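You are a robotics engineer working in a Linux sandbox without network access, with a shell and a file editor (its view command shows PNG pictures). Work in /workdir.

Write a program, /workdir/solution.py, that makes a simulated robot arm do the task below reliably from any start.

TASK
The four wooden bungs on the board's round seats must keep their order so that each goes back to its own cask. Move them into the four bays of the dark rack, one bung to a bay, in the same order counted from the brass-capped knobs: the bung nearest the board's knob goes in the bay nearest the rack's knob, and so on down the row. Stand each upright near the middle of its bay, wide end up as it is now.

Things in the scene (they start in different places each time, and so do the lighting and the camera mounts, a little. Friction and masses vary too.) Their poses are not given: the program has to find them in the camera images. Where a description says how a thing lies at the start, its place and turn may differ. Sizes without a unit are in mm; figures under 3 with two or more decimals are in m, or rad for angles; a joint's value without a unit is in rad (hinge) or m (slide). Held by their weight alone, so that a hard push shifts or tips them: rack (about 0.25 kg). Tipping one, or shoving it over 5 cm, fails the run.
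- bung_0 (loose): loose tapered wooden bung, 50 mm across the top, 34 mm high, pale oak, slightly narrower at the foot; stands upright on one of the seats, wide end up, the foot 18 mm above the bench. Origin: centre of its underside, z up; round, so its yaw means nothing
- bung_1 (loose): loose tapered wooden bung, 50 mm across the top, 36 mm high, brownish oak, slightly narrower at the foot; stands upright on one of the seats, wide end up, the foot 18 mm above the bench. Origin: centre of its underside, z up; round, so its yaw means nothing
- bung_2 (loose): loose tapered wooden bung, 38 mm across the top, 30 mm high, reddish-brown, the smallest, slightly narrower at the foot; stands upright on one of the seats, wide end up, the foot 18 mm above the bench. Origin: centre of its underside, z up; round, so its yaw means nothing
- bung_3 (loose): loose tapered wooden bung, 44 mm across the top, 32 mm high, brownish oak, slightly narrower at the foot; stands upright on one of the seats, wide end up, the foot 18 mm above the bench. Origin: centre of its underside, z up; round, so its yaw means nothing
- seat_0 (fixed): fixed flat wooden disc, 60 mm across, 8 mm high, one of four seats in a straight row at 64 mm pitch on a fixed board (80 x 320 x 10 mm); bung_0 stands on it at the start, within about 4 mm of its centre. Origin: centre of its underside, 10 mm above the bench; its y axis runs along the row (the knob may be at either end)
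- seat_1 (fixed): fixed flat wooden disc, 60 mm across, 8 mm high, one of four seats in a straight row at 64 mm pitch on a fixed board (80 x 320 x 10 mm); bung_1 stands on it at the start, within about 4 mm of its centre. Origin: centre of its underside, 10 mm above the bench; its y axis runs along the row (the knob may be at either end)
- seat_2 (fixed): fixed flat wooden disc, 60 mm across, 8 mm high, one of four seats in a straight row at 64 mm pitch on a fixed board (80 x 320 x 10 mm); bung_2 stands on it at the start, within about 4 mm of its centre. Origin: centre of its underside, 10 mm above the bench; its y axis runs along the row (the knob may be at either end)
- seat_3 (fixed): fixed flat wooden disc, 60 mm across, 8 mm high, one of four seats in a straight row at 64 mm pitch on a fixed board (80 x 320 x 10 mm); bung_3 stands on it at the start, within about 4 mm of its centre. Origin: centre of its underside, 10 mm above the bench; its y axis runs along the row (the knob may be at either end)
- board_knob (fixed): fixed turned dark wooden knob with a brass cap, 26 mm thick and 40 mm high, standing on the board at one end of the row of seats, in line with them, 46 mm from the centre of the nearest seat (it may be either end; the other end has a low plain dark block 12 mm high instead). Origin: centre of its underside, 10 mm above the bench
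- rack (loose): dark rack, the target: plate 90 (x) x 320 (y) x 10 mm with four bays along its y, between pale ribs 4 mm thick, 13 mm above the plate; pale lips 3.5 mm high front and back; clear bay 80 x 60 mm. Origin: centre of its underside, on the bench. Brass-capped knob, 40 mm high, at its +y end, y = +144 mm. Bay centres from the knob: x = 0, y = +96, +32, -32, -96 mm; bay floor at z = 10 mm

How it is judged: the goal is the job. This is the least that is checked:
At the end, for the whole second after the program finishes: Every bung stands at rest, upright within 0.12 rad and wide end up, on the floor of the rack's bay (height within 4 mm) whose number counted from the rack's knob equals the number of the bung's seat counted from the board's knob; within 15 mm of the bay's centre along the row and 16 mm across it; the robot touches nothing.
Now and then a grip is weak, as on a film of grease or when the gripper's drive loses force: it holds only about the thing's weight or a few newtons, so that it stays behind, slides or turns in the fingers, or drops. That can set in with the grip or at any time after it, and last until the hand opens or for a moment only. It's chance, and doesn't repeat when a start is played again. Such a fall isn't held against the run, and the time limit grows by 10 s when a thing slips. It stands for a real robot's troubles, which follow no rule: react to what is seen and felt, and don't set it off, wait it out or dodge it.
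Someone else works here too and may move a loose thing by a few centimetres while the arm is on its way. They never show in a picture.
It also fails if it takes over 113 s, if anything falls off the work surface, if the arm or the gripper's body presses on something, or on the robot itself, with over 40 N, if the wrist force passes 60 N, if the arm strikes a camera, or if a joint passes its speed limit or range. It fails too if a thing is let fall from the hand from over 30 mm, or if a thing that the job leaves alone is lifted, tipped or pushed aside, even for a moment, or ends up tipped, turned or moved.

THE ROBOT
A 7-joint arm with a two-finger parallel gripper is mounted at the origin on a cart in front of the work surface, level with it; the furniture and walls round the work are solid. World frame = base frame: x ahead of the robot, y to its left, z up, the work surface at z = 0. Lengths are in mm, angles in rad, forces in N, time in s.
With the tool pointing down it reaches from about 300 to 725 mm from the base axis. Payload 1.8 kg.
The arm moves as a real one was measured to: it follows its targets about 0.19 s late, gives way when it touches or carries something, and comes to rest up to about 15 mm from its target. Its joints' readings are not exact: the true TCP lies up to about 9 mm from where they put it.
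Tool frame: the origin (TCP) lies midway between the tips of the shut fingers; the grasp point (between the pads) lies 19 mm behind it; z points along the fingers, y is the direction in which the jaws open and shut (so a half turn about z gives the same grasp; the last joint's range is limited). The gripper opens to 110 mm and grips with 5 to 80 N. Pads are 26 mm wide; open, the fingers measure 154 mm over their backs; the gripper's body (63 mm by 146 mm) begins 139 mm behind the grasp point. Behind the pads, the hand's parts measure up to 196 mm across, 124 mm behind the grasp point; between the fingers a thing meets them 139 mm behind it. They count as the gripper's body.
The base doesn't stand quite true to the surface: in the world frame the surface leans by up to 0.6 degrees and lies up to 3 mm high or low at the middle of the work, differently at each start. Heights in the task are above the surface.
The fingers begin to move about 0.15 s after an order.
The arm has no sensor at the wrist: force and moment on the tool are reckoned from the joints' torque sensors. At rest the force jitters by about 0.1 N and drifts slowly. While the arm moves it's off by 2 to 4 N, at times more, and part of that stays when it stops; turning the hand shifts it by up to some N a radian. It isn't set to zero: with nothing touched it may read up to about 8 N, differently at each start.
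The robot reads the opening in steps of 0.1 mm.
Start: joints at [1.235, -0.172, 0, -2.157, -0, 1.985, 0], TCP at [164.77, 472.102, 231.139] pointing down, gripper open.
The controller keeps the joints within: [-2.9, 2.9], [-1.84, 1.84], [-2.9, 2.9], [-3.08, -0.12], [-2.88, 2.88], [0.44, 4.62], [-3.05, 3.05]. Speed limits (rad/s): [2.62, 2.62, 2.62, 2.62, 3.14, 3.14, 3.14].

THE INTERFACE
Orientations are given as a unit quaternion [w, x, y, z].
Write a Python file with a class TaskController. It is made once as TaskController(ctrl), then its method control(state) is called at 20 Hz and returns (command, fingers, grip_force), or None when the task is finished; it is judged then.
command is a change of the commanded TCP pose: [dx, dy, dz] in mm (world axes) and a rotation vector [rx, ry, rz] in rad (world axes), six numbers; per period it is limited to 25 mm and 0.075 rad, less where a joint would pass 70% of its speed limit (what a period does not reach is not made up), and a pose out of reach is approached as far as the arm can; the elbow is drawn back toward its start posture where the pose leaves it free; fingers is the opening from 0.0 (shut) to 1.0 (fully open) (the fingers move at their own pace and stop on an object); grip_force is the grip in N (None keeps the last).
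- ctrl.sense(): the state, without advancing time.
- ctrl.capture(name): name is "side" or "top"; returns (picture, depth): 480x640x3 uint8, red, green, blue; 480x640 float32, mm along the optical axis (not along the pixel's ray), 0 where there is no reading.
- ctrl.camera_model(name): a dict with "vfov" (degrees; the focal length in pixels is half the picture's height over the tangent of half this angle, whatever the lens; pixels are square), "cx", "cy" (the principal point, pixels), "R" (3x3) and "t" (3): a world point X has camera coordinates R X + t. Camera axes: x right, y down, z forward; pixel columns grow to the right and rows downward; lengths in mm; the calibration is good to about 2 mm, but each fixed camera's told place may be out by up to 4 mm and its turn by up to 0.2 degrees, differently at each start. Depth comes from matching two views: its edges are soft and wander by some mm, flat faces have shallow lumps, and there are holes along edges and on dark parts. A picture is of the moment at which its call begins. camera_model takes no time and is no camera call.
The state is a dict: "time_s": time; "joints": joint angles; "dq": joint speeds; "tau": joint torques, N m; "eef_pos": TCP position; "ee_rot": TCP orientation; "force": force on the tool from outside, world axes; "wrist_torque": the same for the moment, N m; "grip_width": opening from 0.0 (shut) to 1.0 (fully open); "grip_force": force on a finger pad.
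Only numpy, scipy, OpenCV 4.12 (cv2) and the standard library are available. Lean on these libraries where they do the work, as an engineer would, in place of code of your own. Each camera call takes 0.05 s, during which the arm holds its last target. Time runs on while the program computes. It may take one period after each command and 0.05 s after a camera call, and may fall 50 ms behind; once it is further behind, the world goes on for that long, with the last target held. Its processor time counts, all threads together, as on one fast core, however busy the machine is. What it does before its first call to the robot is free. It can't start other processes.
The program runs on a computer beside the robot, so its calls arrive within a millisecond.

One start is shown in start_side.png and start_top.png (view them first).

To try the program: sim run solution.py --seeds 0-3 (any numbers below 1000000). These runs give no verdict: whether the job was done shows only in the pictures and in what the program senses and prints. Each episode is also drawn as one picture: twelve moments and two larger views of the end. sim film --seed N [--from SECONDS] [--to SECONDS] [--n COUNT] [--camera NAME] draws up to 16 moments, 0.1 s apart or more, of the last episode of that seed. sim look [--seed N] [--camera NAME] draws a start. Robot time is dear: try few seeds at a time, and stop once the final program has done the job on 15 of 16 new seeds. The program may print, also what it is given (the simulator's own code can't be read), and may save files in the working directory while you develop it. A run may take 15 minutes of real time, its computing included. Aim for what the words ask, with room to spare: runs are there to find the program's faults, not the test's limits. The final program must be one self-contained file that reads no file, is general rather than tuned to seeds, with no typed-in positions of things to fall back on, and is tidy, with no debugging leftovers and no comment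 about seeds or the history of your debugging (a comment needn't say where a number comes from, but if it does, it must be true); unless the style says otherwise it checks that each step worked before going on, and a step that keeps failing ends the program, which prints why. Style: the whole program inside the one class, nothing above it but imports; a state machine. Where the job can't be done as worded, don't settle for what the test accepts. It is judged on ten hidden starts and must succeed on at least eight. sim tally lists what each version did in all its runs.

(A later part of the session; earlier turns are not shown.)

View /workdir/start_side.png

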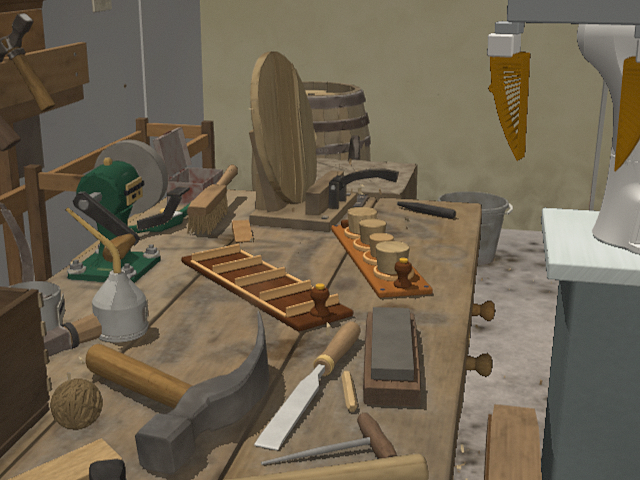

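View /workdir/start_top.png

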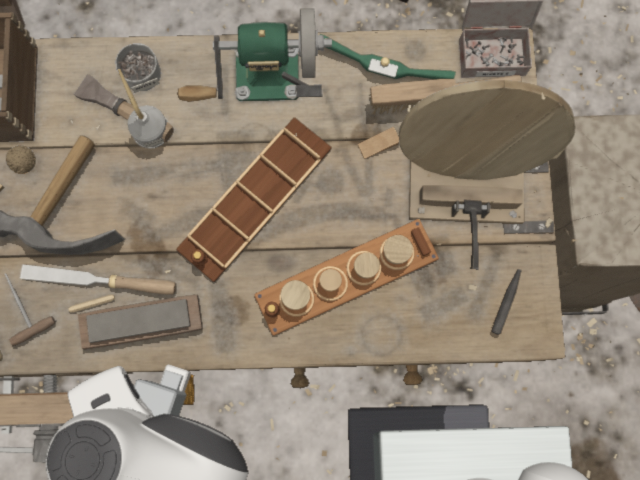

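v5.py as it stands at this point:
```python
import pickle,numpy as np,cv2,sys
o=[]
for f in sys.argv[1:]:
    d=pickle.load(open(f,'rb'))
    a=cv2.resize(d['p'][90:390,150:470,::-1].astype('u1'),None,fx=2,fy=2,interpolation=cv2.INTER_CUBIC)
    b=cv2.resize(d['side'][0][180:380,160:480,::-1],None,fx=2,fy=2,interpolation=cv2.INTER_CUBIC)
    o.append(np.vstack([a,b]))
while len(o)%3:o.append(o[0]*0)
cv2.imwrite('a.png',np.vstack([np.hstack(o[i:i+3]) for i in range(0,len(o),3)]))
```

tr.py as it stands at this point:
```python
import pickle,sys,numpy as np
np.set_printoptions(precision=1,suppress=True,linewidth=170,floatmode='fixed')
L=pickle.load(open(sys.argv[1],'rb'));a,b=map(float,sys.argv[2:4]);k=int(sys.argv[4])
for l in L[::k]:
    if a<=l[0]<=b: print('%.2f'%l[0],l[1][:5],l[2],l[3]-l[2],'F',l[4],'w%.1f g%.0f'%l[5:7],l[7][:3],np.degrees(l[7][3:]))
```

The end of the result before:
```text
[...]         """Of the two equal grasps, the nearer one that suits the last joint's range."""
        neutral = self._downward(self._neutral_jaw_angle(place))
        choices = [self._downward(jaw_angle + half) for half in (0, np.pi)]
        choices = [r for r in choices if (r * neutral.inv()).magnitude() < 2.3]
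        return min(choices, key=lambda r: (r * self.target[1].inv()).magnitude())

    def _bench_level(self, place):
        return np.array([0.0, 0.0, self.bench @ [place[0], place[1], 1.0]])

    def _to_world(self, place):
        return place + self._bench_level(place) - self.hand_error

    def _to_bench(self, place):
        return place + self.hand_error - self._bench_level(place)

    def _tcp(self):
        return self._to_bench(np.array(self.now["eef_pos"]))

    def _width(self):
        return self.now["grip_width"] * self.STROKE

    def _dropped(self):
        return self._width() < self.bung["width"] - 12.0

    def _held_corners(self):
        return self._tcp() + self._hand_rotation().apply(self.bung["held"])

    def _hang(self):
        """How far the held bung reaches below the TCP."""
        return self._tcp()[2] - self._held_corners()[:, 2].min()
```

```bash
cd /workdir; python3 v5.py logs/15203916_{3,4,5}.look logs/15544952_{6,7}.look logs/15433081_3.look; for f in 15203916 15544952; do grep -v "fit \|shift\|hand" logs/$f.txt | sed 's/array//g;s/, 0., 1.//g' | cut -c1-170 | awk -v f=$f '(f==15203916&&NR>12&&NR<45)||(f==15544952&&NR>36)'; done; python3 tr.py logs/15203916.pkl 34 35.9 2 | cut -c1-90; python3 tr.py logs/15544952.pkl 70.5 72.4 2| cut -c1-90; python3 tr.py logs/15433081.pkl 62.5 67 3| cut -c1-90; grep -h "^[0-9].* look\|^.\..* approach" logs/15508362.txt | cut -c1-150
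```

View /workdir/a.png

```text
    jaws swing 0 open 80 lift 0.0
20.4 approach tcp [169.  464.6 223. ] err [ 1.2 -1.3 -1.3] w 60.0 gf 0.0 F [1.3 3.6 3.4] trim [-6.9 -8.2 -0. ]  q [ 1.  -0.2  0.2 -2.2  0.   2.  -1.1]
24.4 grip tcp [433.6 213.6  26.1] err [-1.2 -0.3  0.2] w 80.0 gf 0.0 F [2.  3.2 4. ] trim [-0.6  3.6 -3. ]  q [ 0.6  0.1 -0.1 -2.4  0.   2.5 -1.8]
    jaws swing 0 open 72 lift 0.0
25.3 carry tcp [433.7 214.   25.6] err [-1.1  0.1 -1.2] w 44.4 gf 30.0 F [1.6 2.9 6. ] trim [-0.4  3.6 -2.9] hang 7.6 q [ 0.6  0.1 -0.1 -2.4  0.   2.5 -1.8]
27.7 release tcp [528.3 352.5  85.3] err [ 1.6  0.8 -1.2] w 0.4 gf 0.0 F [1.4 3.  2.9] trim [ 2.  -1.3 -1.4] hang 7.7 q [ 0.6  0.4  0.  -1.8  0.   2.2 -1.7]
28.2 look tcp [528.9 352.4  84.5] err [ 3.   0.3 -2.3] w 0.5 gf 0.0 F [2.1 2.8 3.7] trim [ 0.6 -1.7 -0.2] hang 7.7 q [ 0.6  0.4  0.  -1.8 -0.   2.2 -1.7]
    bungs True [(([-1.8, -2.9]), 10, ([0.])), (([-68.7,  35.9]), 0, ([-0.4,  0.9,  0. ])), (([-172.9,   79.8]), 18, ([0.])), (([-172. ,  204.8]), 18, ([0.]))]
    bungs True [(([-1.8, -3. ]), 10, ([0.])), (([-68.7,  35.9]), 0, ([-0.4,  0.9,  0. ])), (([-172.8,   79.6]), 18, ([0.])), (([-172. ,  204.7]), 18, ([0.]))]
    jaws swing 0 open 90 lift 11.0
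31.7 approach tcp [168.1 464.5 224.6] err [ 0.3 -1.7  0.3] w 0.5 gf 0.0 F [1.4 3.9 2.4] trim [-7.8 -7.1  1.1] hang 7.9 q [ 1.  -0.2  0.2 -2.1  0.   2.  -1.1]
36.7 look tcp [462.4 360.7  73. ] err [  5.8   6.8 -12.2] w 90.0 gf 0.0 F [1.9 3.1 3.3] trim [-4.1  0.4 -0.6] hang 8.0 q [ 0.7  0.2 -0.  -2.1  0.   2.3 -1.3]
    bungs True [(([ 0.6, -1.1]), 10, ([0.])), (([-69.8,  36.1]), 0, ([-0.5,  0.9,  0. ])), (([-174.6,   78.6]), 18, ([0.])), (([-174. ,  203.6]), 18, ([0.]))]
    jaws swing -11 open 90 lift 11.0
39.2 approach tcp [170.5 462.5 224.2] err [ 2.6 -3.7 -0.2] w 90.0 gf 0.0 F [0.8 3.1 2.4] trim [-5.7 -4.8  3. ] hang 7.8 q [ 1.  -0.2  0.2 -2.2  0.   2.  -0.8]
44.2 grip tcp [456.6 355.3  21.1] err [-0.2  0.9  2.2] w 90.0 gf 2.6 F [0.5 0.8 9.3] trim [  0.2   4.  -10.4] hang 7.7 q [ 0.7  0.3 -0.  -2.1  0.   2.4 -1.2]
45.2 stand_up tcp [458.  359.1  17.1] err [ 1.2  4.7 -2.7] w 44.4 gf 30.0 F [1.8 4.8 6.9] trim [ -0.    3.3 -10.2] hang 17.1 q [ 0.7  0.3 -0.  -2.1  0.   2.4 -1.2]
56.4 release tcp [626.3 151.9  40.2] err [ 2.3 -0.1  0. ] w 44.4 gf 30.0 F [4.3 4.  8.4] trim [ 2.1  7.2 -7.6] hang 30.5 q [ 0.9  0.8 -0.3 -1.7 -0.8  1.9  2.3]
57.5 look tcp [635.9 159.4  74.6] err [ 12.6   6.9 -10.5] w 80.0 gf 0.0 F [4.8 3.7 3.8] trim [-4.1  2.6 -0.3] hang 30.2 q [ 0.9  0.7 -0.3 -1.7 -0.8  1.9  2.3]
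    bungs True [(([-0.3, -0.6]), 10, ([0.])), (([ -67.3, -203.2]), 0, ([0.])), (([-173.3,   73.9]), 18, ([0.])), (([-173.5,  198.9]), 18, ([0.]))]
    jaws swing -10 open 80 lift 0.0
60.5 approach tcp [166.7 463.2 223.4] err [-1.2 -2.8 -1.1] w 80.0 gf 0.0 F [4.  3.4 3.3] trim [-6.8  0.1 -0.3] hang 17.1 q [ 1.2 -0.2  0.  -2.2  0.   2.   2.3]
65.1 grip tcp [609.  167.1   9.4] err [-0.5  0.1  1.3] w 80.0 gf 1.1 F [3.  6.5 5.9] trim [ 1.9 -0.2 -3.1] hang 17.1 q [ 0.4  0.5 -0.1 -1.9  0.1  2.4  1.3]
    jaws swing 0 open 72 lift 0.0
66.0 carry tcp [611.4 167.5   9.2] err [1.8 0.5 0.3] w 42.7 gf 30.0 F [3.4 6.3 7.8] trim [ 1.7 -0.3 -3.3] hang 9.2 q [ 0.4  0.5 -0.1 -1.9  0.1  2.4  1.3]
69.0 lower tcp [535.  366.4  69.8] err [ 1.3 -0.8  2.1] w 42.7 gf 29.1 F [4.1 5.7 2.6] trim [ 2.6 -0.8 -0.1] hang 9.4 q [ 0.6  0.4  0.1 -1.8 -0.   2.2  1.5]
71.0 release tcp [534.5 366.6  18.8] err [ 0.8 -0.7  0. ] w 42.7 gf 29.1 F [2.9 5.4 8.5] trim [ 1.6  2.2 -3.9] hang 9.3 q [ 0.6  0.5  0.  -1.8 -0.   2.3  1.5]
72.2 look tcp [540.3 368.9  80.1] err [ 7.4  1.4 -5.2] w 72.0 gf 0.0 F [4.  6.4 2.2] trim [-4.6  1.2  2.7] hang 9.5 q [ 0.6  0.4  0.  -1.8 -0.   2.2  1.5]
    bungs True [(([-1.1, -0.4]), 10, ([0.])), (([-0.5, -6.2]), 10, ([0.])), (([-173.2,   60.2]), 18, ([0.])), (([-178.4,  185. ]), 18, ([0.]))]
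    jaws swing 0 open 74 lift 0.0
74.8 approach tcp [168.7 466.  223. ] err [ 1.   0.  -1.3] w 72.0 gf 0.0 F [3.9 5.3 2. ] trim [-6.9 -6.3  0.8]  q [ 1.  -0.2  0.2 -2.2  0.   2.   2.1]
79.7 grip tcp [391.3 265.2  24.8] err [-1.5 -0.5 -1.1] w 74.0 gf 0.0 F [5.  5.1 2.5] trim [ 3.   6.4 -1.3]  q [ 0.7  0.  -0.1 -2.5  0.   2.5  1.5]
53.7 look tcp [445.4 214.4  78.4] err [ 8.6  3.  -6.8] w 60.0 gf 0.0 F [-0.5  4.3  2.4] trim [-3.7  1.9  3.9] hang 8.0 q [ 0.5 -0.  -0.  -2.4 -0.   2.4 -1.8]
    bungs True [(([ 0.1, -2.1]), 10, ([0.])), (([ 0.6, -0.8]), 10, ([0.])), (([ 0.5, -4. ]), 10, ([0.])), (([184.9,  27.8]), 18, ([0.]))]
    jaws swing 0 open 74 lift 0.0
56.3 approach tcp [164.  468.1 224.4] err [-4.   2.6 -2.2] w 60.0 gf 0.0 F [1.  3.9 1.7] trim [-3.  -0.8  0.3]  q [ 0.9 -0.2  0.3 -2.2  0.1  2.  -1.1]
60.9 grip tcp [603.  297.8  26. ] err [-1.8  0.8  0. ] w 74.0 gf 0.0 F [-0.3  4.   2.1] trim [ 2.7  1.5 -3.3]  q [ 0.5  0.6 -0.  -1.7  0.   2.3 -1.9]
    jaws swing 0 open 66 lift 0.0
61.7 carry tcp [603.2 297.8  25.8] err [-1.6  0.7 -1. ] w 37.8 gf 29.9 F [-0.5  3.3  3.4] trim [ 3.   1.4 -3.2] hang 7.8 q [ 0.5  0.6 -0.  -1.7  0.   2.3 -1.9]
64.3 release tcp [474.  160.5  70.9] err [-3.  -0.   3.2] w 0.4 gf 0.0 F [-0.3  5.1  2.2] trim [-1.5 -3.7  2.2] hang 7.9 q [ 0.4  0.  -0.1 -2.4  0.   2.4 -1.9]
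65.2 look tcp [478.8 161.7  75.6] err [ 2.4  0.5 -9.6] w 0.5 gf 0.0 F [-0.4  3.8  2.3] trim [ 0.8 -2.5  2.6] hang 8.1 q [ 0.4  0.  -0.1 -2.4  0.   2.4 -1.9]
    bungs True [(([ 0. , -2.2]), 10, ([0.])), (([ 2.1, -1.5]), 10, ([0.])), (([ 0.6, -4.1]), 10, ([0.])), (([-17.8,   9.3]), 10, ([0.]))]
    jaws swing 0 open 74 lift 0.0
68.0 approach tcp [166.9 466.7 225.3] err [-0.9  1.4 -1.2] w 0.5 gf 0.0 F [0.2 3.2 1.6] trim [-2.7 -1.4  1.1] hang 8.0 q [ 0.9 -0.2  0.3 -2.2  0.1  2.  -1.1]
73.2 look tcp [461.9 162.3  73.9] err [  5.4   4.9 -11.3] w 74.0 gf 0.0 F [1.  4.  1.5] trim [-4.1 -0.6  0.9] hang 8.1 q [ 0.4 -0.  -0.1 -2.4  0.   2.4 -2. ]
    bungs True [(([ 0.1, -2.3]), 10, ([0.])), (([-0. , -0.7]), 10, ([0.])), (([ 0.6, -4.2]), 10, ([0.])), (([-17.7,   9.2]), 10, ([0.]))]
    jaws swing 0 open 74 lift 0.0
75.9 approach tcp [165.4 466.9 224.8] err [-2.3  1.7 -1.8] w 74.0 gf 0.0 F [-0.5  4.3  2.3] trim [-2.7 -1.6  0.5] hang 8.1 q [ 0.9 -0.2  0.3 -2.2  0.1  2.  -1.1]
81.1 grip tcp [457.4 157.2  20. ] err [0.3 0.5 2.1] w 74.0 gf 3.0 F [-2.6  2.8  8.5] trim [ -0.2   2.6 -10.3] hang 7.9 q [ 0.4  0.1 -0.1 -2.5  0.   2.5 -2. ]
    jaws swing 0 open 66 lift 0.0
82.0 carry tcp [463.8 161.8  19.8] err [6.6 4.9 1. ] w 38.4 gf 31.6 F [0.7 4.3 7.8] trim [ -1.1   1.9 -10.6] hang 9.8 q [ 0.4  0.1 -0.1 -2.5  0.   2.6 -2. ]
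    jaws swing 0 open 66 lift 0.0
84.7 lower tcp [473.  151.7  68.6] err [1.9 0.1 0.1] w 38.3 gf 29.9 F [1.3 5.2 1.9] trim [-7.1 -5.2  2.5] hang 10.2 q [ 0.4  0.  -0.  -2.4  0.   2.4 -1.9]
86.9 release tcp [472.6 151.3  20.2] err [ 1.5 -0.3  0. ] w 38.3 gf 29.8 F [-1.8  4.   6.3] trim [ 5.   1.9 -1.9] hang 10.0 q [ 0.4  0.1 -0.  -2.4  0.   2.5 -1.9]
88.2 look tcp [478.6 154.1  78.6] err [ 8.2  1.9 -6.6] w 66.1 gf 0.0 F [-0.5  5.8  2.6] trim [-3.  -0.5  4.1] hang 9.9 q [ 0.3  0.  -0.  -2.4  0.   2.4 -1.9]
    bungs True [(([ 0.1, -2.1]), 10, ([0.])), (([-0.2, -0.4]), 10, ([0.])), (([ 0.5, -4. ]), 10, ([0.])), (([-1., -2.]), 10, ([0.]))]
90.5 done tcp [164.  466.1 225.8] err [-3.2  0.2 -1. ] w 65.9 gf 0.0 F [-0.6  4.4  1.5] trim [-2.4 -1.2  0.1] hang 10.3 q [ 0.9 -0.2  0.4 -2.2  0.1  2.  -1. ]
34.06 appro [455.5 359.6  73.6] [-0.3  0.5 17.7] F [0.7 2.0 4.4] w90.0 g0 [ 5.0  7.2 -2.0]
34.16 appro [455.5 359.6  66.6] [ 1.3  0.8 20.0] F [0.9 3.1 4.6] w90.0 g0 [ 4.8  7.0 -2.4]
34.26 appro [455.5 359.6  59.6] [ 2.7  0.9 19.8] F [1.6 2.0 4.1] w90.0 g0 [ 4.3  6.8 -2.9]
34.36 appro [455.5 359.6  53.0] [ 3.7  1.0 18.1] F [2.1 3.5 3.7] w90.0 g0 [ 3.5  6.6 -3.2]
34.46 appro [455.5 359.6  52.0] [ 4.3  1.2 10.9] F [1.1 0.8 3.3] w90.0 g0 [ 2.6  6.3 -3.2]
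34.56 appro [455.5 359.6  51.0] [4.5 1.4 4.6] F [1.8 3.4 2.2] w90.0 g0 [ 1.4  6.0 -3.0] [1
34.66 appro [455.5 359.6  50.0] [4.1 1.3 0.9] F [1.0 3.4 2.8] w90.0 g0 [ 0.1  5.6 -2.5] [1
34.76 appro [455.5 359.6  47.1] [3.6 1.2 2.0] F [1.6 3.2 3.4] w90.0 g0 [-1.0  5.2 -2.0] [1
34.86 appro [455.5 359.6  42.9] [3.3 1.4 5.5] F [1.6 3.4 4.0] w90.0 g0 [-2.0  4.8 -1.4] [1
34.96 appro [455.5 359.6  39.5] [3.1 1.7 7.7] F [1.6 3.6 4.5] w90.0 g0 [-2.9  4.4 -0.9] [1
35.06 appro [455.5 359.6  36.8] [2.1 1.4 8.1] F [1.0 2.7 4.0] w90.0 g0 [-3.5  3.9 -0.7] [1
35.16 appro [455.5 359.6  34.5] [0.6 0.6 7.6] F [1.0 3.3 3.7] w90.0 g0 [-3.8  3.7 -0.8] [1
35.26 appro [455.5 359.6  32.3] [-0.8 -0.3  7.4] F [1.4 3.1 3.6] w90.0 g0 [-3.7  3.8 -1.2]
35.36 appro [455.5 359.6  30.1] [-1.6 -0.9  7.5] F [0.5 3.7 4.2] w90.0 g0 [-3.2  4.0 -1.8]
35.46 appro [455.5 359.6  27.9] [-2.0 -1.1  7.6] F [0.2 2.9 4.4] w90.0 g0 [-2.7  4.3 -2.4]
35.56 appro [455.5 359.6  25.7] [-1.9 -0.9  7.4] F [1.5 3.3 4.7] w90.0 g0 [-2.1  4.6 -3.0]
35.66 appro [455.5 359.6  25.1] [-1.7 -0.7  5.4] F [1.8 2.5 4.0] w90.0 g0 [-1.6  4.8 -3.4]
35.76 appro [455.5 359.6  25.1] [-1.3 -0.5  2.8] F [0.9 2.9 6.9] w90.0 g2 [-1.2  5.0 -3.8]
35.86 appro [455.5 359.6  25.1] [-1.2 -0.3  2.5] F [0.6 2.6 8.2] w90.0 g2 [-0.8  5.1 -4.3]
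70.52 appro [455.2 163.4  77.7] [-0.5  0.3 11.3] F [-0.3  2.6  3.5] w74.0 g0 [ 6.1  5.5 -1
70.62 appro [455.2 163.4  70.7] [ 0.9  0.6 16.8] F [0.4 2.3 2.9] w74.0 g0 [ 6.0  5.4 -1.5]
70.72 appro [455.2 163.4  63.7] [ 2.5  1.0 19.7] F [0.2 2.4 3.3] w74.0 g0 [ 5.5  5.2 -1.8]
70.82 appro [455.2 163.4  56.7] [ 3.8  1.2 20.4] F [0.1 3.6 2.8] w74.0 g0 [ 4.8  4.9 -2.4]
70.92 appro [455.2 163.4  52.7] [ 4.6  1.3 16.8] F [0.3 3.7 3.4] w74.0 g0 [ 3.8  4.6 -2.9]
71.02 appro [455.2 163.4  51.7] [4.6 1.3 9.5] F [0.8 3.0 1.9] w74.0 g0 [ 2.7  4.3 -3.2] [ 
71.12 appro [455.2 163.4  48.2] [3.5 0.9 5.9] F [0.8 4.0 1.4] w74.0 g0 [ 1.6  4.0 -3.2] [ 
71.22 appro [455.2 163.4  43.1] [2.4 0.5 6.9] F [0.6 4.8 3.2] w74.0 g0 [ 0.8  3.9 -2.8] [ 
71.32 appro [455.2 163.4  38.9] [2.1 0.6 8.6] F [0.4 3.8 2.4] w74.0 g0 [ 0.2  3.7 -2.2] [ 
71.42 appro [455.2 163.4  35.6] [1.7 0.7 9.1] F [0.4 4.3 2.4] w74.0 g0 [-0.2  3.5 -1.7] [ 
71.52 appro [455.2 163.4  32.8] [0.8 0.5 8.5] F [1.9 4.8 2.6] w74.0 g0 [-0.5  3.4 -1.7] [ 
71.62 appro [455.2 163.4  30.6] [-0.0  0.1  7.4] F [1.0 3.5 3.0] w74.0 g0 [-0.6  3.3 -1.9]
71.72 appro [455.2 163.4  28.4] [-0.7 -0.1  6.6] F [0.7 3.5 2.6] w74.0 g0 [-0.4  3.4 -2.1]
71.82 appro [455.2 163.4  26.2] [-0.9 -0.2  6.3] F [-0.4  4.0  3.4] w74.0 g0 [-0.2  3.4 -2
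71.92 appro [455.2 163.4  24.0] [-0.8 -0.2  6.2] F [-0.0  3.6  4.9] w74.0 g0 [ 0.1  3.5 -2
72.02 appro [455.2 163.4  21.8] [-0.6 -0.1  6.1] F [-0.3  4.1  2.9] w74.0 g0 [ 0.2  3.5 -2
72.12 appro [455.2 163.4  21.2] [-0.3  0.0  4.4] F [-0.1  3.9  5.2] w74.0 g1 [ 0.3  3.5 -2
72.22 appro [455.2 163.4  21.2] [0.1 0.2 3.0] F [-0.2  3.2  7.5] w74.0 g2 [ 0.3  3.5 -3.2]
72.32 appro [455.2 163.4  25.0] [ 0.2  0.2 -0.8] F [-0.7  3.0  7.6] w74.0 g2 [ 0.3  3.4 -3
62.53 grip [614.4 266.2  32.7] [-1.5  0.1  0.0] F [ 2.6  4.0 -0.4] w74.0 g0 [ 2.8  0.1 -3.
62.68 grip [614.4 266.2  32.7] [-1.4 -0.1 -0.1] F [ 2.7  3.9 -0.6] w61.7 g0 [ 2.8  0.1 -3.
62.83 grip [614.4 266.2  32.7] [-1.4 -0.1 -0.1] F [ 2.9  3.8 -0.7] w46.8 g0 [ 2.8  0.1 -3.
62.98 grip [614.4 266.2  32.7] [-1.2 -0.0 -0.1] F [ 2.4  3.9 -0.5] w35.8 g30 [ 2.8  0.1 -3
63.13 grip [614.4 266.2  32.7] [-1.2 -0.0 -0.2] F [ 1.9  3.8 -0.7] w39.5 g4 [ 2.8  0.1 -3.
63.28 grip [614.4 266.2  32.7] [-1.2 -0.1 -0.2] F [ 1.9  3.6 -0.6] w39.9 g3 [ 2.8  0.1 -3.
63.43 grip [614.4 266.2  32.7] [-1.2 -0.1 -0.2] F [ 2.3  3.4 -0.5] w48.9 g0 [ 2.8  0.1 -3.
63.58 grip [614.4 266.2  32.7] [-1.2 -0.2 -0.2] F [ 2.3  3.4 -0.5] w72.8 g0 [ 2.8  0.1 -3.
63.73 grip [614.4 266.2  32.7] [-1.2 -0.2 -0.3] F [ 2.3  3.4 -0.2] w73.9 g0 [ 2.8  0.1 -3.
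63.88 grip [614.4 266.2  32.7] [-1.2 -0.2 -0.3] F [ 2.4  3.4 -0.0] w61.7 g0 [ 2.8  0.1 -3.
64.03 grip [614.4 266.2  32.7] [-1.2 -0.2 -0.3] F [ 2.6  3.4 -0.2] w46.8 g0 [ 2.8  0.1 -3.
64.18 grip [614.4 266.2  32.7] [-1.2 -0.2 -0.3] F [2.5 3.3 0.2] w35.8 g30 [ 2.8  0.1 -3.2]
64.33 grip [614.4 266.2  32.7] [-1.2 -0.2 -0.3] F [2.3 3.4 0.1] w39.0 g5 [ 2.8  0.1 -3.2] 
64.48 grip [614.4 266.2  32.7] [-1.2 -0.2 -0.4] F [ 2.5  3.4 -0.2] w40.9 g1 [ 2.8  0.1 -3.
64.63 grip [614.4 266.2  32.7] [-1.2 -0.2 -0.4] F [ 2.5  3.2 -0.2] w49.9 g0 [ 2.8  0.1 -3.
64.78 grip [614.4 266.2  32.7] [-1.2 -0.2 -0.4] F [ 2.8  3.2 -0.2] w72.9 g0 [ 2.8  0.1 -3.
64.93 grip [614.4 266.2  32.7] [-1.2 -0.2 -0.4] F [ 2.6  3.3 -0.3] w73.9 g0 [ 2.8  0.1 -3.
65.08 grip [614.4 266.2  32.7] [-1.2 -0.2 -0.4] F [ 2.4  3.3 -0.3] w61.7 g0 [ 2.8  0.1 -3.
65.23 grip [614.4 266.2  32.7] [-1.2 -0.2 -0.4] F [ 2.6  3.4 -0.3] w46.8 g0 [ 2.8  0.1 -3.
65.38 grip [614.4 266.2  32.7] [-1.2 -0.2 -0.4] F [ 2.4  3.4 -0.1] w35.8 g30 [ 2.8  0.1 -3
65.53 grip [614.4 266.2  32.7] [-1.2 -0.2 -0.4] F [ 2.4  3.4 -0.0] w35.8 g30 [ 2.8  0.1 -3
65.68 carry [614.2 266.2  35.6] [-1.0 -0.2 -3.3] F [2.4 3.4 0.0] w35.8 g30 [ 3.1  0.2 -3.1
65.83 carry [613.6 266.1  45.4] [ -0.4  -0.1 -13.1] F [2.3 3.6 0.1] w35.8 g30 [ 3.6  0.3 -
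65.98 carry [613.2 266.0  51.3] [  0.9   0.3 -18.0] F [ 2.1  2.2 -0.5] w35.8 g30 [ 3.8  0.
66.13 carry [613.2 266.0  51.3] [  4.2   1.7 -12.6] F [ 1.7  2.6 -2.1] w35.8 g30 [ 2.8 -0.
66.28 carry [607.9 262.6  51.2] [12.0  6.3 -6.5] F [ 2.3  2.8 -3.5] w35.8 g30 [ 0.2 -1.3  
66.43 carry [593.7 253.4  51.1] [25.9 15.3 -3.0] F [ 2.4  2.4 -2.7] w35.8 g30 [-2.2 -2.7  
66.58 carry [573.5 240.3  50.9] [39.4 24.5 -1.6] F [ 3.7  5.5 -1.5] w35.8 g30 [-3.8 -3.9  
66.73 carry [550.1 225.1  50.6] [44.7 28.1 -1.6] F [ 2.3  3.2 -0.1] w35.8 g30 [-4.9 -4.6  
66.88 carry [526.2 209.5  50.3] [44.8 27.9 -0.9] F [ 2.7  2.7 -1.2] w35.8 g30 [-5.6 -5.0  
5.6 look tcp [172.8 457.6 232.9] err [12.8 -7.1  0.1] w 30.0 gf 0.0 F [-1.7  1.7 -0.7] trim [ 5.4 -0.9 -3.4]  q [ 1.1 -0.2  0.1 -2.2  0.   2.   0. ]
6.5 approach tcp [162.4 467.3 230.6] err [ 1.7  3.3 -1.9] w 30.0 gf 0.0 F [-2.   1.  -0.8] trim [ 1.3 -1.3 -3.3]  q [ 1.1 -0.2  0.1 -2.1  0.   2.  -0.
18.3 look tcp [504.3 451.   80. ] err [ 6.8  4.4 -5.3] w 72.0 gf 0.0 F [ 0.3  1.5 -1.6] trim [ 2.2 -2.6 -1.1] hang 7.9 q [ 0.7  0.5  0.  -1.7 -0.   2.
29.4 look tcp [542.  399.6  79.1] err [ 3.2  2.  -6.2] w 0.5 gf 0.0 F [-1.9  0.7 -1.4] trim [ 7.4 -7.  -2.3] hang 7.6 q [ 0.6  0.5  0.  -1.6 -0.   2.1
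42.4 look tcp [547.3 403.6  79.8] err [ 8.3  5.7 -5.4] w 72.0 gf 0.0 F [-0.9  2.1 -1.3] trim [ 6.8 -5.2 -0.7] hang 8.0 q [ 0.7  0.5 -0.  -1.6  0.   2.
56.6 look tcp [586.7 353.3  80.1] err [ 7.1  3.  -5.1] w 60.0 gf 0.0 F [-0.5  2.  -0.7] trim [ 2.5 -1.4 -1. ] hang 8.1 q [ 0.6  0.5 -0.  -1.6  0.   2.
68.4 look tcp [624.6 303.6  76.8] err [ 4.   2.2 -8.4] w 0.5 gf 0.0 F [ 0.4  2.5 -1.9] trim [ 1.3 -1.5  1.3] hang 7.2 q [ 0.5  0.6 -0.  -1.5  0.   2.1
81.8 look tcp [631.4 305.9  80.1] err [10.4  4.5 -5. ] w 66.1 gf 0.0 F [-0.6  1.4 -2. ] trim [ 9.1 -6.1 -0.8] hang 7.9 q [ 0.5  0.6 -0.  -1.5  0.   2.
```

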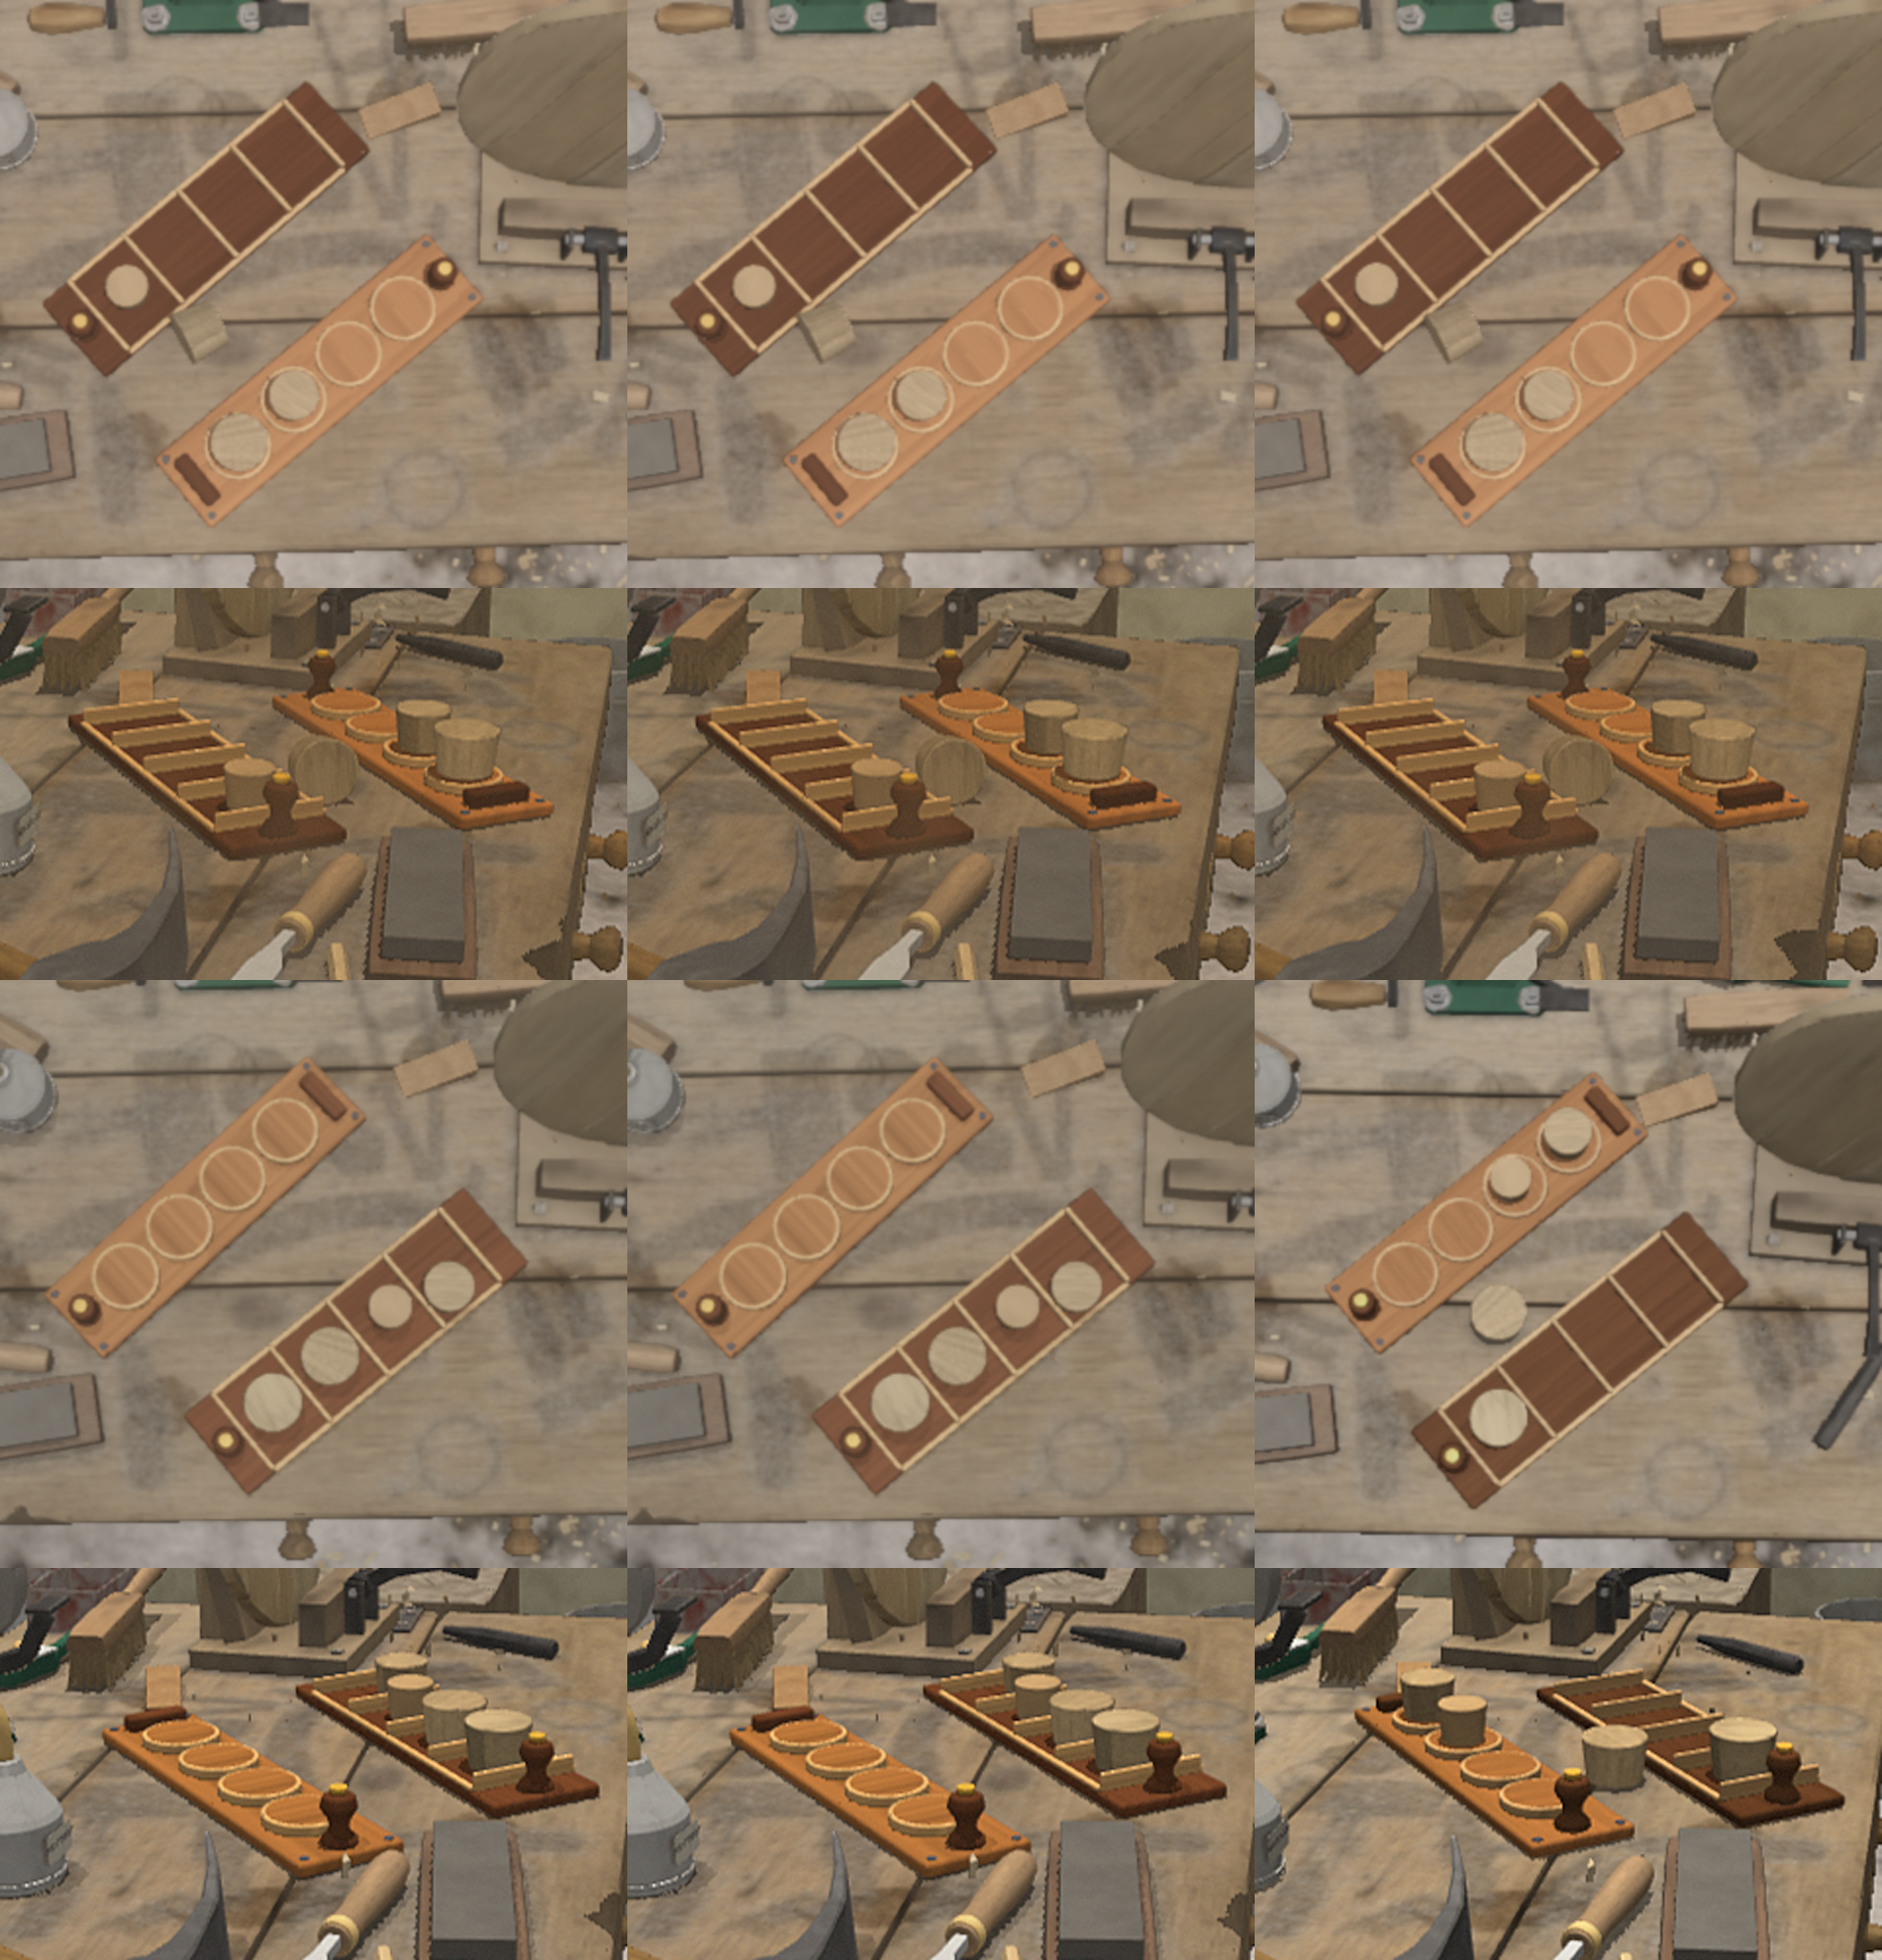

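```bash
cd /workdir; sim film --seed 10 --from 64 --to 71.5 --n 16; sim tally | tail -5; python3 tr.py logs/15203916.pkl 64.3 71 3| cut -c1-90; grep -A3 "^66.0" logs/15203916.txt | cut -c1-100
```

```text
picture: /workdir/pics/part_0_10.png
version 7, dev.py: 1 runs, on seeds 4; peak wrist force 1 N, highest fall 0 mm, largest shift of a thing to be left alone 0 mm
version 8, dev.py: 3 runs, on seeds 5-7; peak wrist force 7 N, highest fall 846 mm, largest shift of a thing to be left alone 0 mm
version 9, dev.py: 2 runs, on seeds 8-9; peak wrist force 8 N, highest fall 2 mm, largest shift of a thing to be left alone 0 mm
version 10, dev.py: 4 runs, on seeds 10-13; peak wrist force 7 N, highest fall 58 mm, largest shift of a thing to be left alone 0 mm
The program as it stands hasn't run.
64.43 appro [607.7 173.1  19.7] [ 0.9 -0.5  5.5] F [3.4 4.8 4.5] w80.0 g0 [ 1.3 -0.4 -1.2]
64.58 appro [607.7 173.1  16.4] [ 0.1 -0.3  5.9] F [4.0 5.9 5.6] w80.0 g0 [ 1.1 -0.2 -1.3]
64.73 appro [607.7 173.1  13.1] [-0.5  0.0  6.7] F [4.6 5.6 5.0] w80.0 g0 [ 1.3 -0.2 -1.8]
64.88 appro [607.7 173.1  12.2] [-0.7  0.1  4.6] F [4.9 6.4 4.3] w80.0 g0 [ 1.5 -0.2 -2.4]
65.03 appro [607.7 173.1  12.2] [-0.6  0.0  1.6] F [3.3 6.4 5.2] w80.0 g1 [ 1.9 -0.2 -2.9]
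65.18 grip [607.7 173.1  12.2] [-0.5  0.1  1.3] F [2.7 6.7 6.2] w80.0 g1 [ 1.9 -0.2 -3.1] 
65.33 grip [607.7 173.1  12.2] [0.2 0.3 1.3] F [4.3 7.3 5.8] w76.8 g1 [ 1.9 -0.2 -3.1] [-0
65.48 grip [607.7 173.1  12.2] [1.5 0.7 1.4] F [4.0 6.6 5.3] w62.8 g1 [ 1.9 -0.2 -3.1] [-0
65.63 grip [607.7 173.1  12.2] [1.7 0.5 1.3] F [4.3 6.6 5.1] w47.8 g1 [ 1.9 -0.2 -3.1] [-0
65.78 grip [607.7 173.1  12.2] [1.8 0.5 1.2] F [3.6 6.5 7.7] w42.7 g30 [ 1.9 -0.2 -3.1] [-
65.93 grip [607.7 173.1  12.2] [1.8 0.5 1.2] F [3.5 6.3 7.7] w42.7 g30 [ 1.9 -0.2 -3.1] [-
66.08 carry [607.9 173.1  19.7] [ 1.7  0.5 -6.2] F [3.3 6.1 7.7] w42.7 g30 [ 1.1 -0.4 -3.7
66.23 carry [608.4 173.3  37.1] [  1.4   0.3 -23.3] F [3.9 6.2 4.6] w42.7 g30 [ 0.3 -0.7 -
66.38 carry [609.0 173.4  57.0] [  2.8   0.6 -39.4] F [3.2 5.6 0.9] w42.7 g29 [-0.4 -0.8 -
66.53 carry [609.4 173.5  71.9] [  3.7   1.0 -40.4] F [5.2 5.2 0.6] w42.7 g29 [-1.3 -1.1 -
66.68 carry [609.5 173.6  75.4] [  4.4   1.5 -22.4] F [4.8 5.2 1.3] w42.7 g29 [-2.5 -1.4 -
66.83 carry [609.3 174.1  75.4] [ 4.6  1.2 -5.8] F [5.1 6.0 1.6] w42.7 g29 [-4.4 -2.2  2.1
66.98 carry [606.4 181.7  75.5] [ 5.5 -7.0 -1.0] F [5.8 4.4 1.6] w42.7 g29 [-5.8 -2.7  3.1
67.13 carry [600.5 196.7  75.6] [  8.0 -20.1  -1.8] F [5.7 4.7 1.4] w42.7 g29 [-6.2 -2.9  
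67.28 carry [592.5 217.5  75.8] [ 11.3 -31.1  -2.7] F [5.8 3.8 2.9] w42.7 g29 [-6.0 -3.0  
67.43 carry [582.9 242.1  76.1] [ 14.5 -38.0  -3.1] F [4.4 3.5 2.9] w42.7 g29 [-5.9 -3.1  
67.58 carry [572.5 268.9  76.4] [ 16.0 -40.6  -3.0] F [4.2 4.5 1.9] w42.7 g29 [-5.7 -3.4  
67.73 carry [561.9 295.9  76.7] [ 15.2 -40.4  -2.6] F [4.7 3.9 2.4] w42.7 g29 [-5.5 -4.0  
67.88 carry [552.0 321.5  76.9] [ 12.9 -38.8  -1.6] F [3.9 4.7 2.5] w42.7 g29 [-5.1 -4.6  
68.03 carry [543.3 343.8  77.2] [  9.6 -35.6   0.6] F [4.3 5.6 2.4] w42.7 g29 [-4.4 -5.1  
68.18 carry [536.7 360.9  77.3] [  5.4 -30.4   3.6] F [4.2 6.0 1.3] w42.7 g29 [-3.4 -5.5  
68.33 carry [532.7 371.2  77.4] [  1.1 -22.2   5.7] F [3.2 4.1 3.4] w42.7 g29 [-2.2 -5.4  
68.48 carry [531.9 373.3  77.5] [ -2.7 -11.0   5.4] F [4.4 5.7 3.6] w42.7 g29 [-0.3 -4.8  
68.63 carry [531.9 373.3  77.5] [-3.5 -4.3  3.4] F [3.6 5.5 2.9] w42.7 g29 [ 1.6 -3.4  0.3
68.78 carry [531.9 373.3  77.5] [-1.6 -2.8  1.0] F [4.1 4.9 3.1] w42.7 g29 [ 2.6 -1.9 -0.5
68.93 carry [531.9 373.3  77.5] [ 0.4 -1.6 -0.8] F [4.0 6.3 3.0] w42.7 g29 [ 2.7 -0.9 -0.4
69.25 lower [531.9 373.3  67.0] [1.7 0.5 9.2] F [3.8 5.6 3.3] w42.7 g29 [ 2.1 -0.9  0.2] [
69.40 lower [531.9 373.3  56.5] [ 0.8  0.0 17.1] F [4.5 5.5 3.1] w42.7 g29 [ 1.6 -1.0  0.5
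69.55 lower [531.9 373.3  48.2] [-1.9 -1.8 17.6] F [4.5 5.6 4.4] w42.7 g29 [ 1.9 -0.7  0.1
69.70 lower [531.9 373.3  44.9] [-3.4 -2.9 10.9] F [5.1 2.8 3.0] w42.7 g29 [ 3.1  0.3 -0.8
69.85 lower [531.9 373.3  39.7] [-1.4 -1.5  8.1] F [3.5 4.9 2.6] w42.7 g29 [ 4.0  1.2 -1.4
70.00 lower [531.9 373.3  35.9] [1.1 0.2 6.8] F [3.9 5.2 3.3] w42.7 g29 [ 3.8  1.3 -1.5] [
70.15 lower [531.9 373.3  32.6] [2.1 0.8 5.7] F [5.2 5.0 2.0] w42.7 g29 [ 3.0  1.0 -1.4] [
70.30 lower [531.9 373.3  29.3] [1.6 0.4 5.4] F [5.5 5.4 3.8] w42.7 g29 [ 2.2  0.8 -1.4] [
70.45 lower [531.9 373.3  26.0] [ 0.7 -0.3  5.8] F [4.5 5.0 3.4] w42.7 g29 [ 1.8  0.8 -1.5
70.60 lower [531.9 373.3  22.7] [ 0.0 -0.9  6.3] F [4.7 5.8 3.2] w42.7 g29 [ 1.7  1.1 -1.8
70.75 lower [531.9 373.3  19.4] [-0.3 -1.3  6.4] F [4.3 5.8 3.7] w42.7 g29 [ 1.8  1.6 -2.2
70.90 lower [531.9 373.3  16.1] [ 0.5 -0.8  9.1] F [3.9 5.1 6.7] w42.7 g29 [ 1.7  2.1 -3.3
66.0 carry tcp [611.4 167.5   9.2] err [1.8 0.5 0.3] w 42.7 gf 30.0 F [3.4 6.3 7.8] trim [ 1.7 -0.3 
    fit side 0.75 [-2.3 -2.1 -8.4]
69.0 lower tcp [535.  366.4  69.8] err [ 1.3 -0.8  2.1] w 42.7 gf 29.1 F [4.1 5.7 2.6] trim [ 2.6 -0
71.0 release tcp [534.5 366.6  18.8] err [ 0.8 -0.7  0. ] w 42.7 gf 29.1 F [2.9 5.4 8.5] trim [ 1.6
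```

View /workdir/pics/part_0_10.png

```bash
cd /workdir; python3 v5.py logs/15203916_{5,6}.look; grep "fit " logs/15203916.txt
```

View /workdir/a.png

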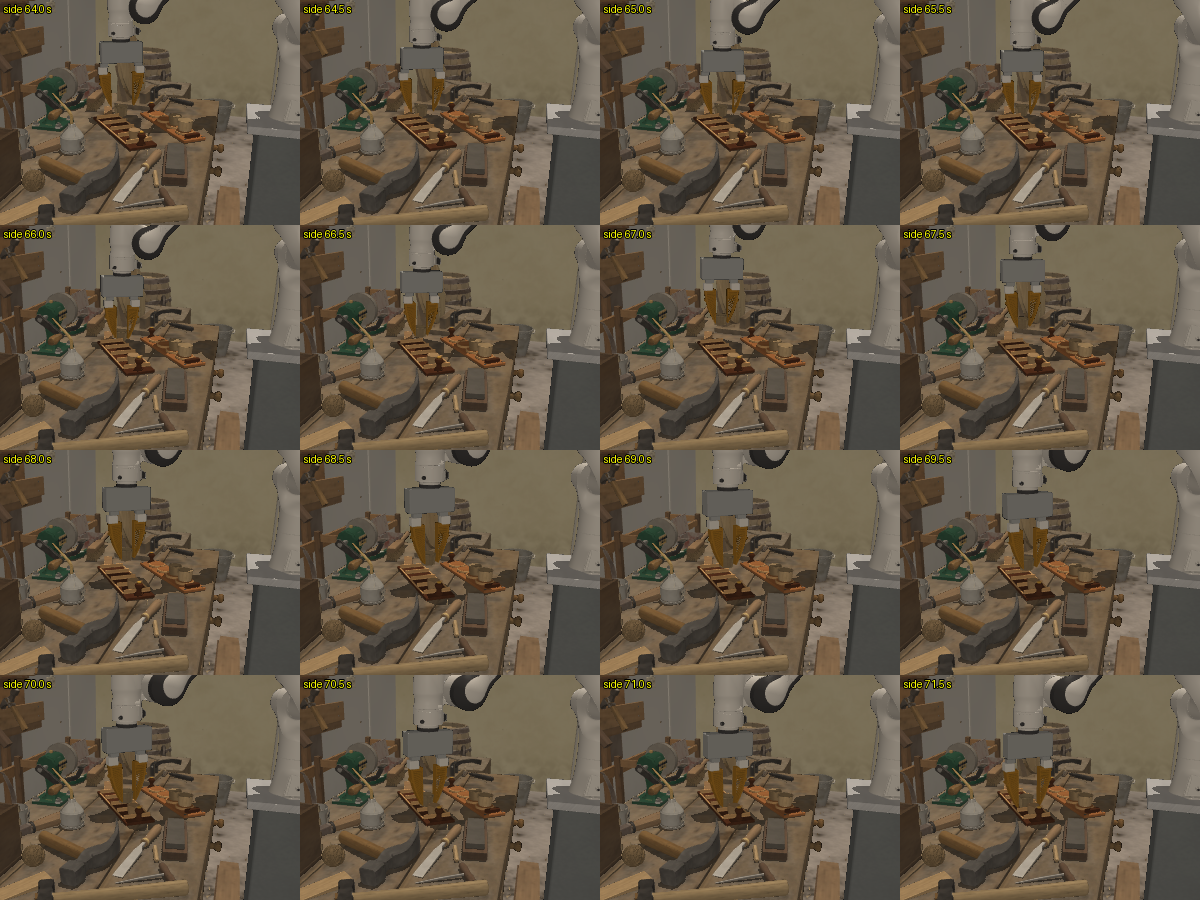

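```text
    fit top 0.97 None
    fit top 0.53 None
    fit top 0.90 None
    fit top 0.98 [-0.1  0.2  0. ]
    fit side 0.77 [-0.1  0.8 -0.5]
    fit top 0.97 [-0.1 -0.2  0.1]
    fit top 0.86 [ 0.3  0.2 -0.1]
    fit top 0.98 [-0.1  0.  -0.1]
    fit top 0.97 [ 1.   1.1 -0.5]
    fit top 0.98 [-3.1  1.1 -1. ]
    fit side 0.75 [-2.3 -2.1 -8.4]
    fit top 0.95 [ 0.3 -0.3  0. ]
    fit side 0.80 [ 0.7 -0.8 -0.1]
    fit top 0.97 [-0.4  0.2 -0. ]
    fit side 0.83 [ 0.9 -0.4  0. ]
    fit top 0.95 [ 0.   0.1 -0. ]
```

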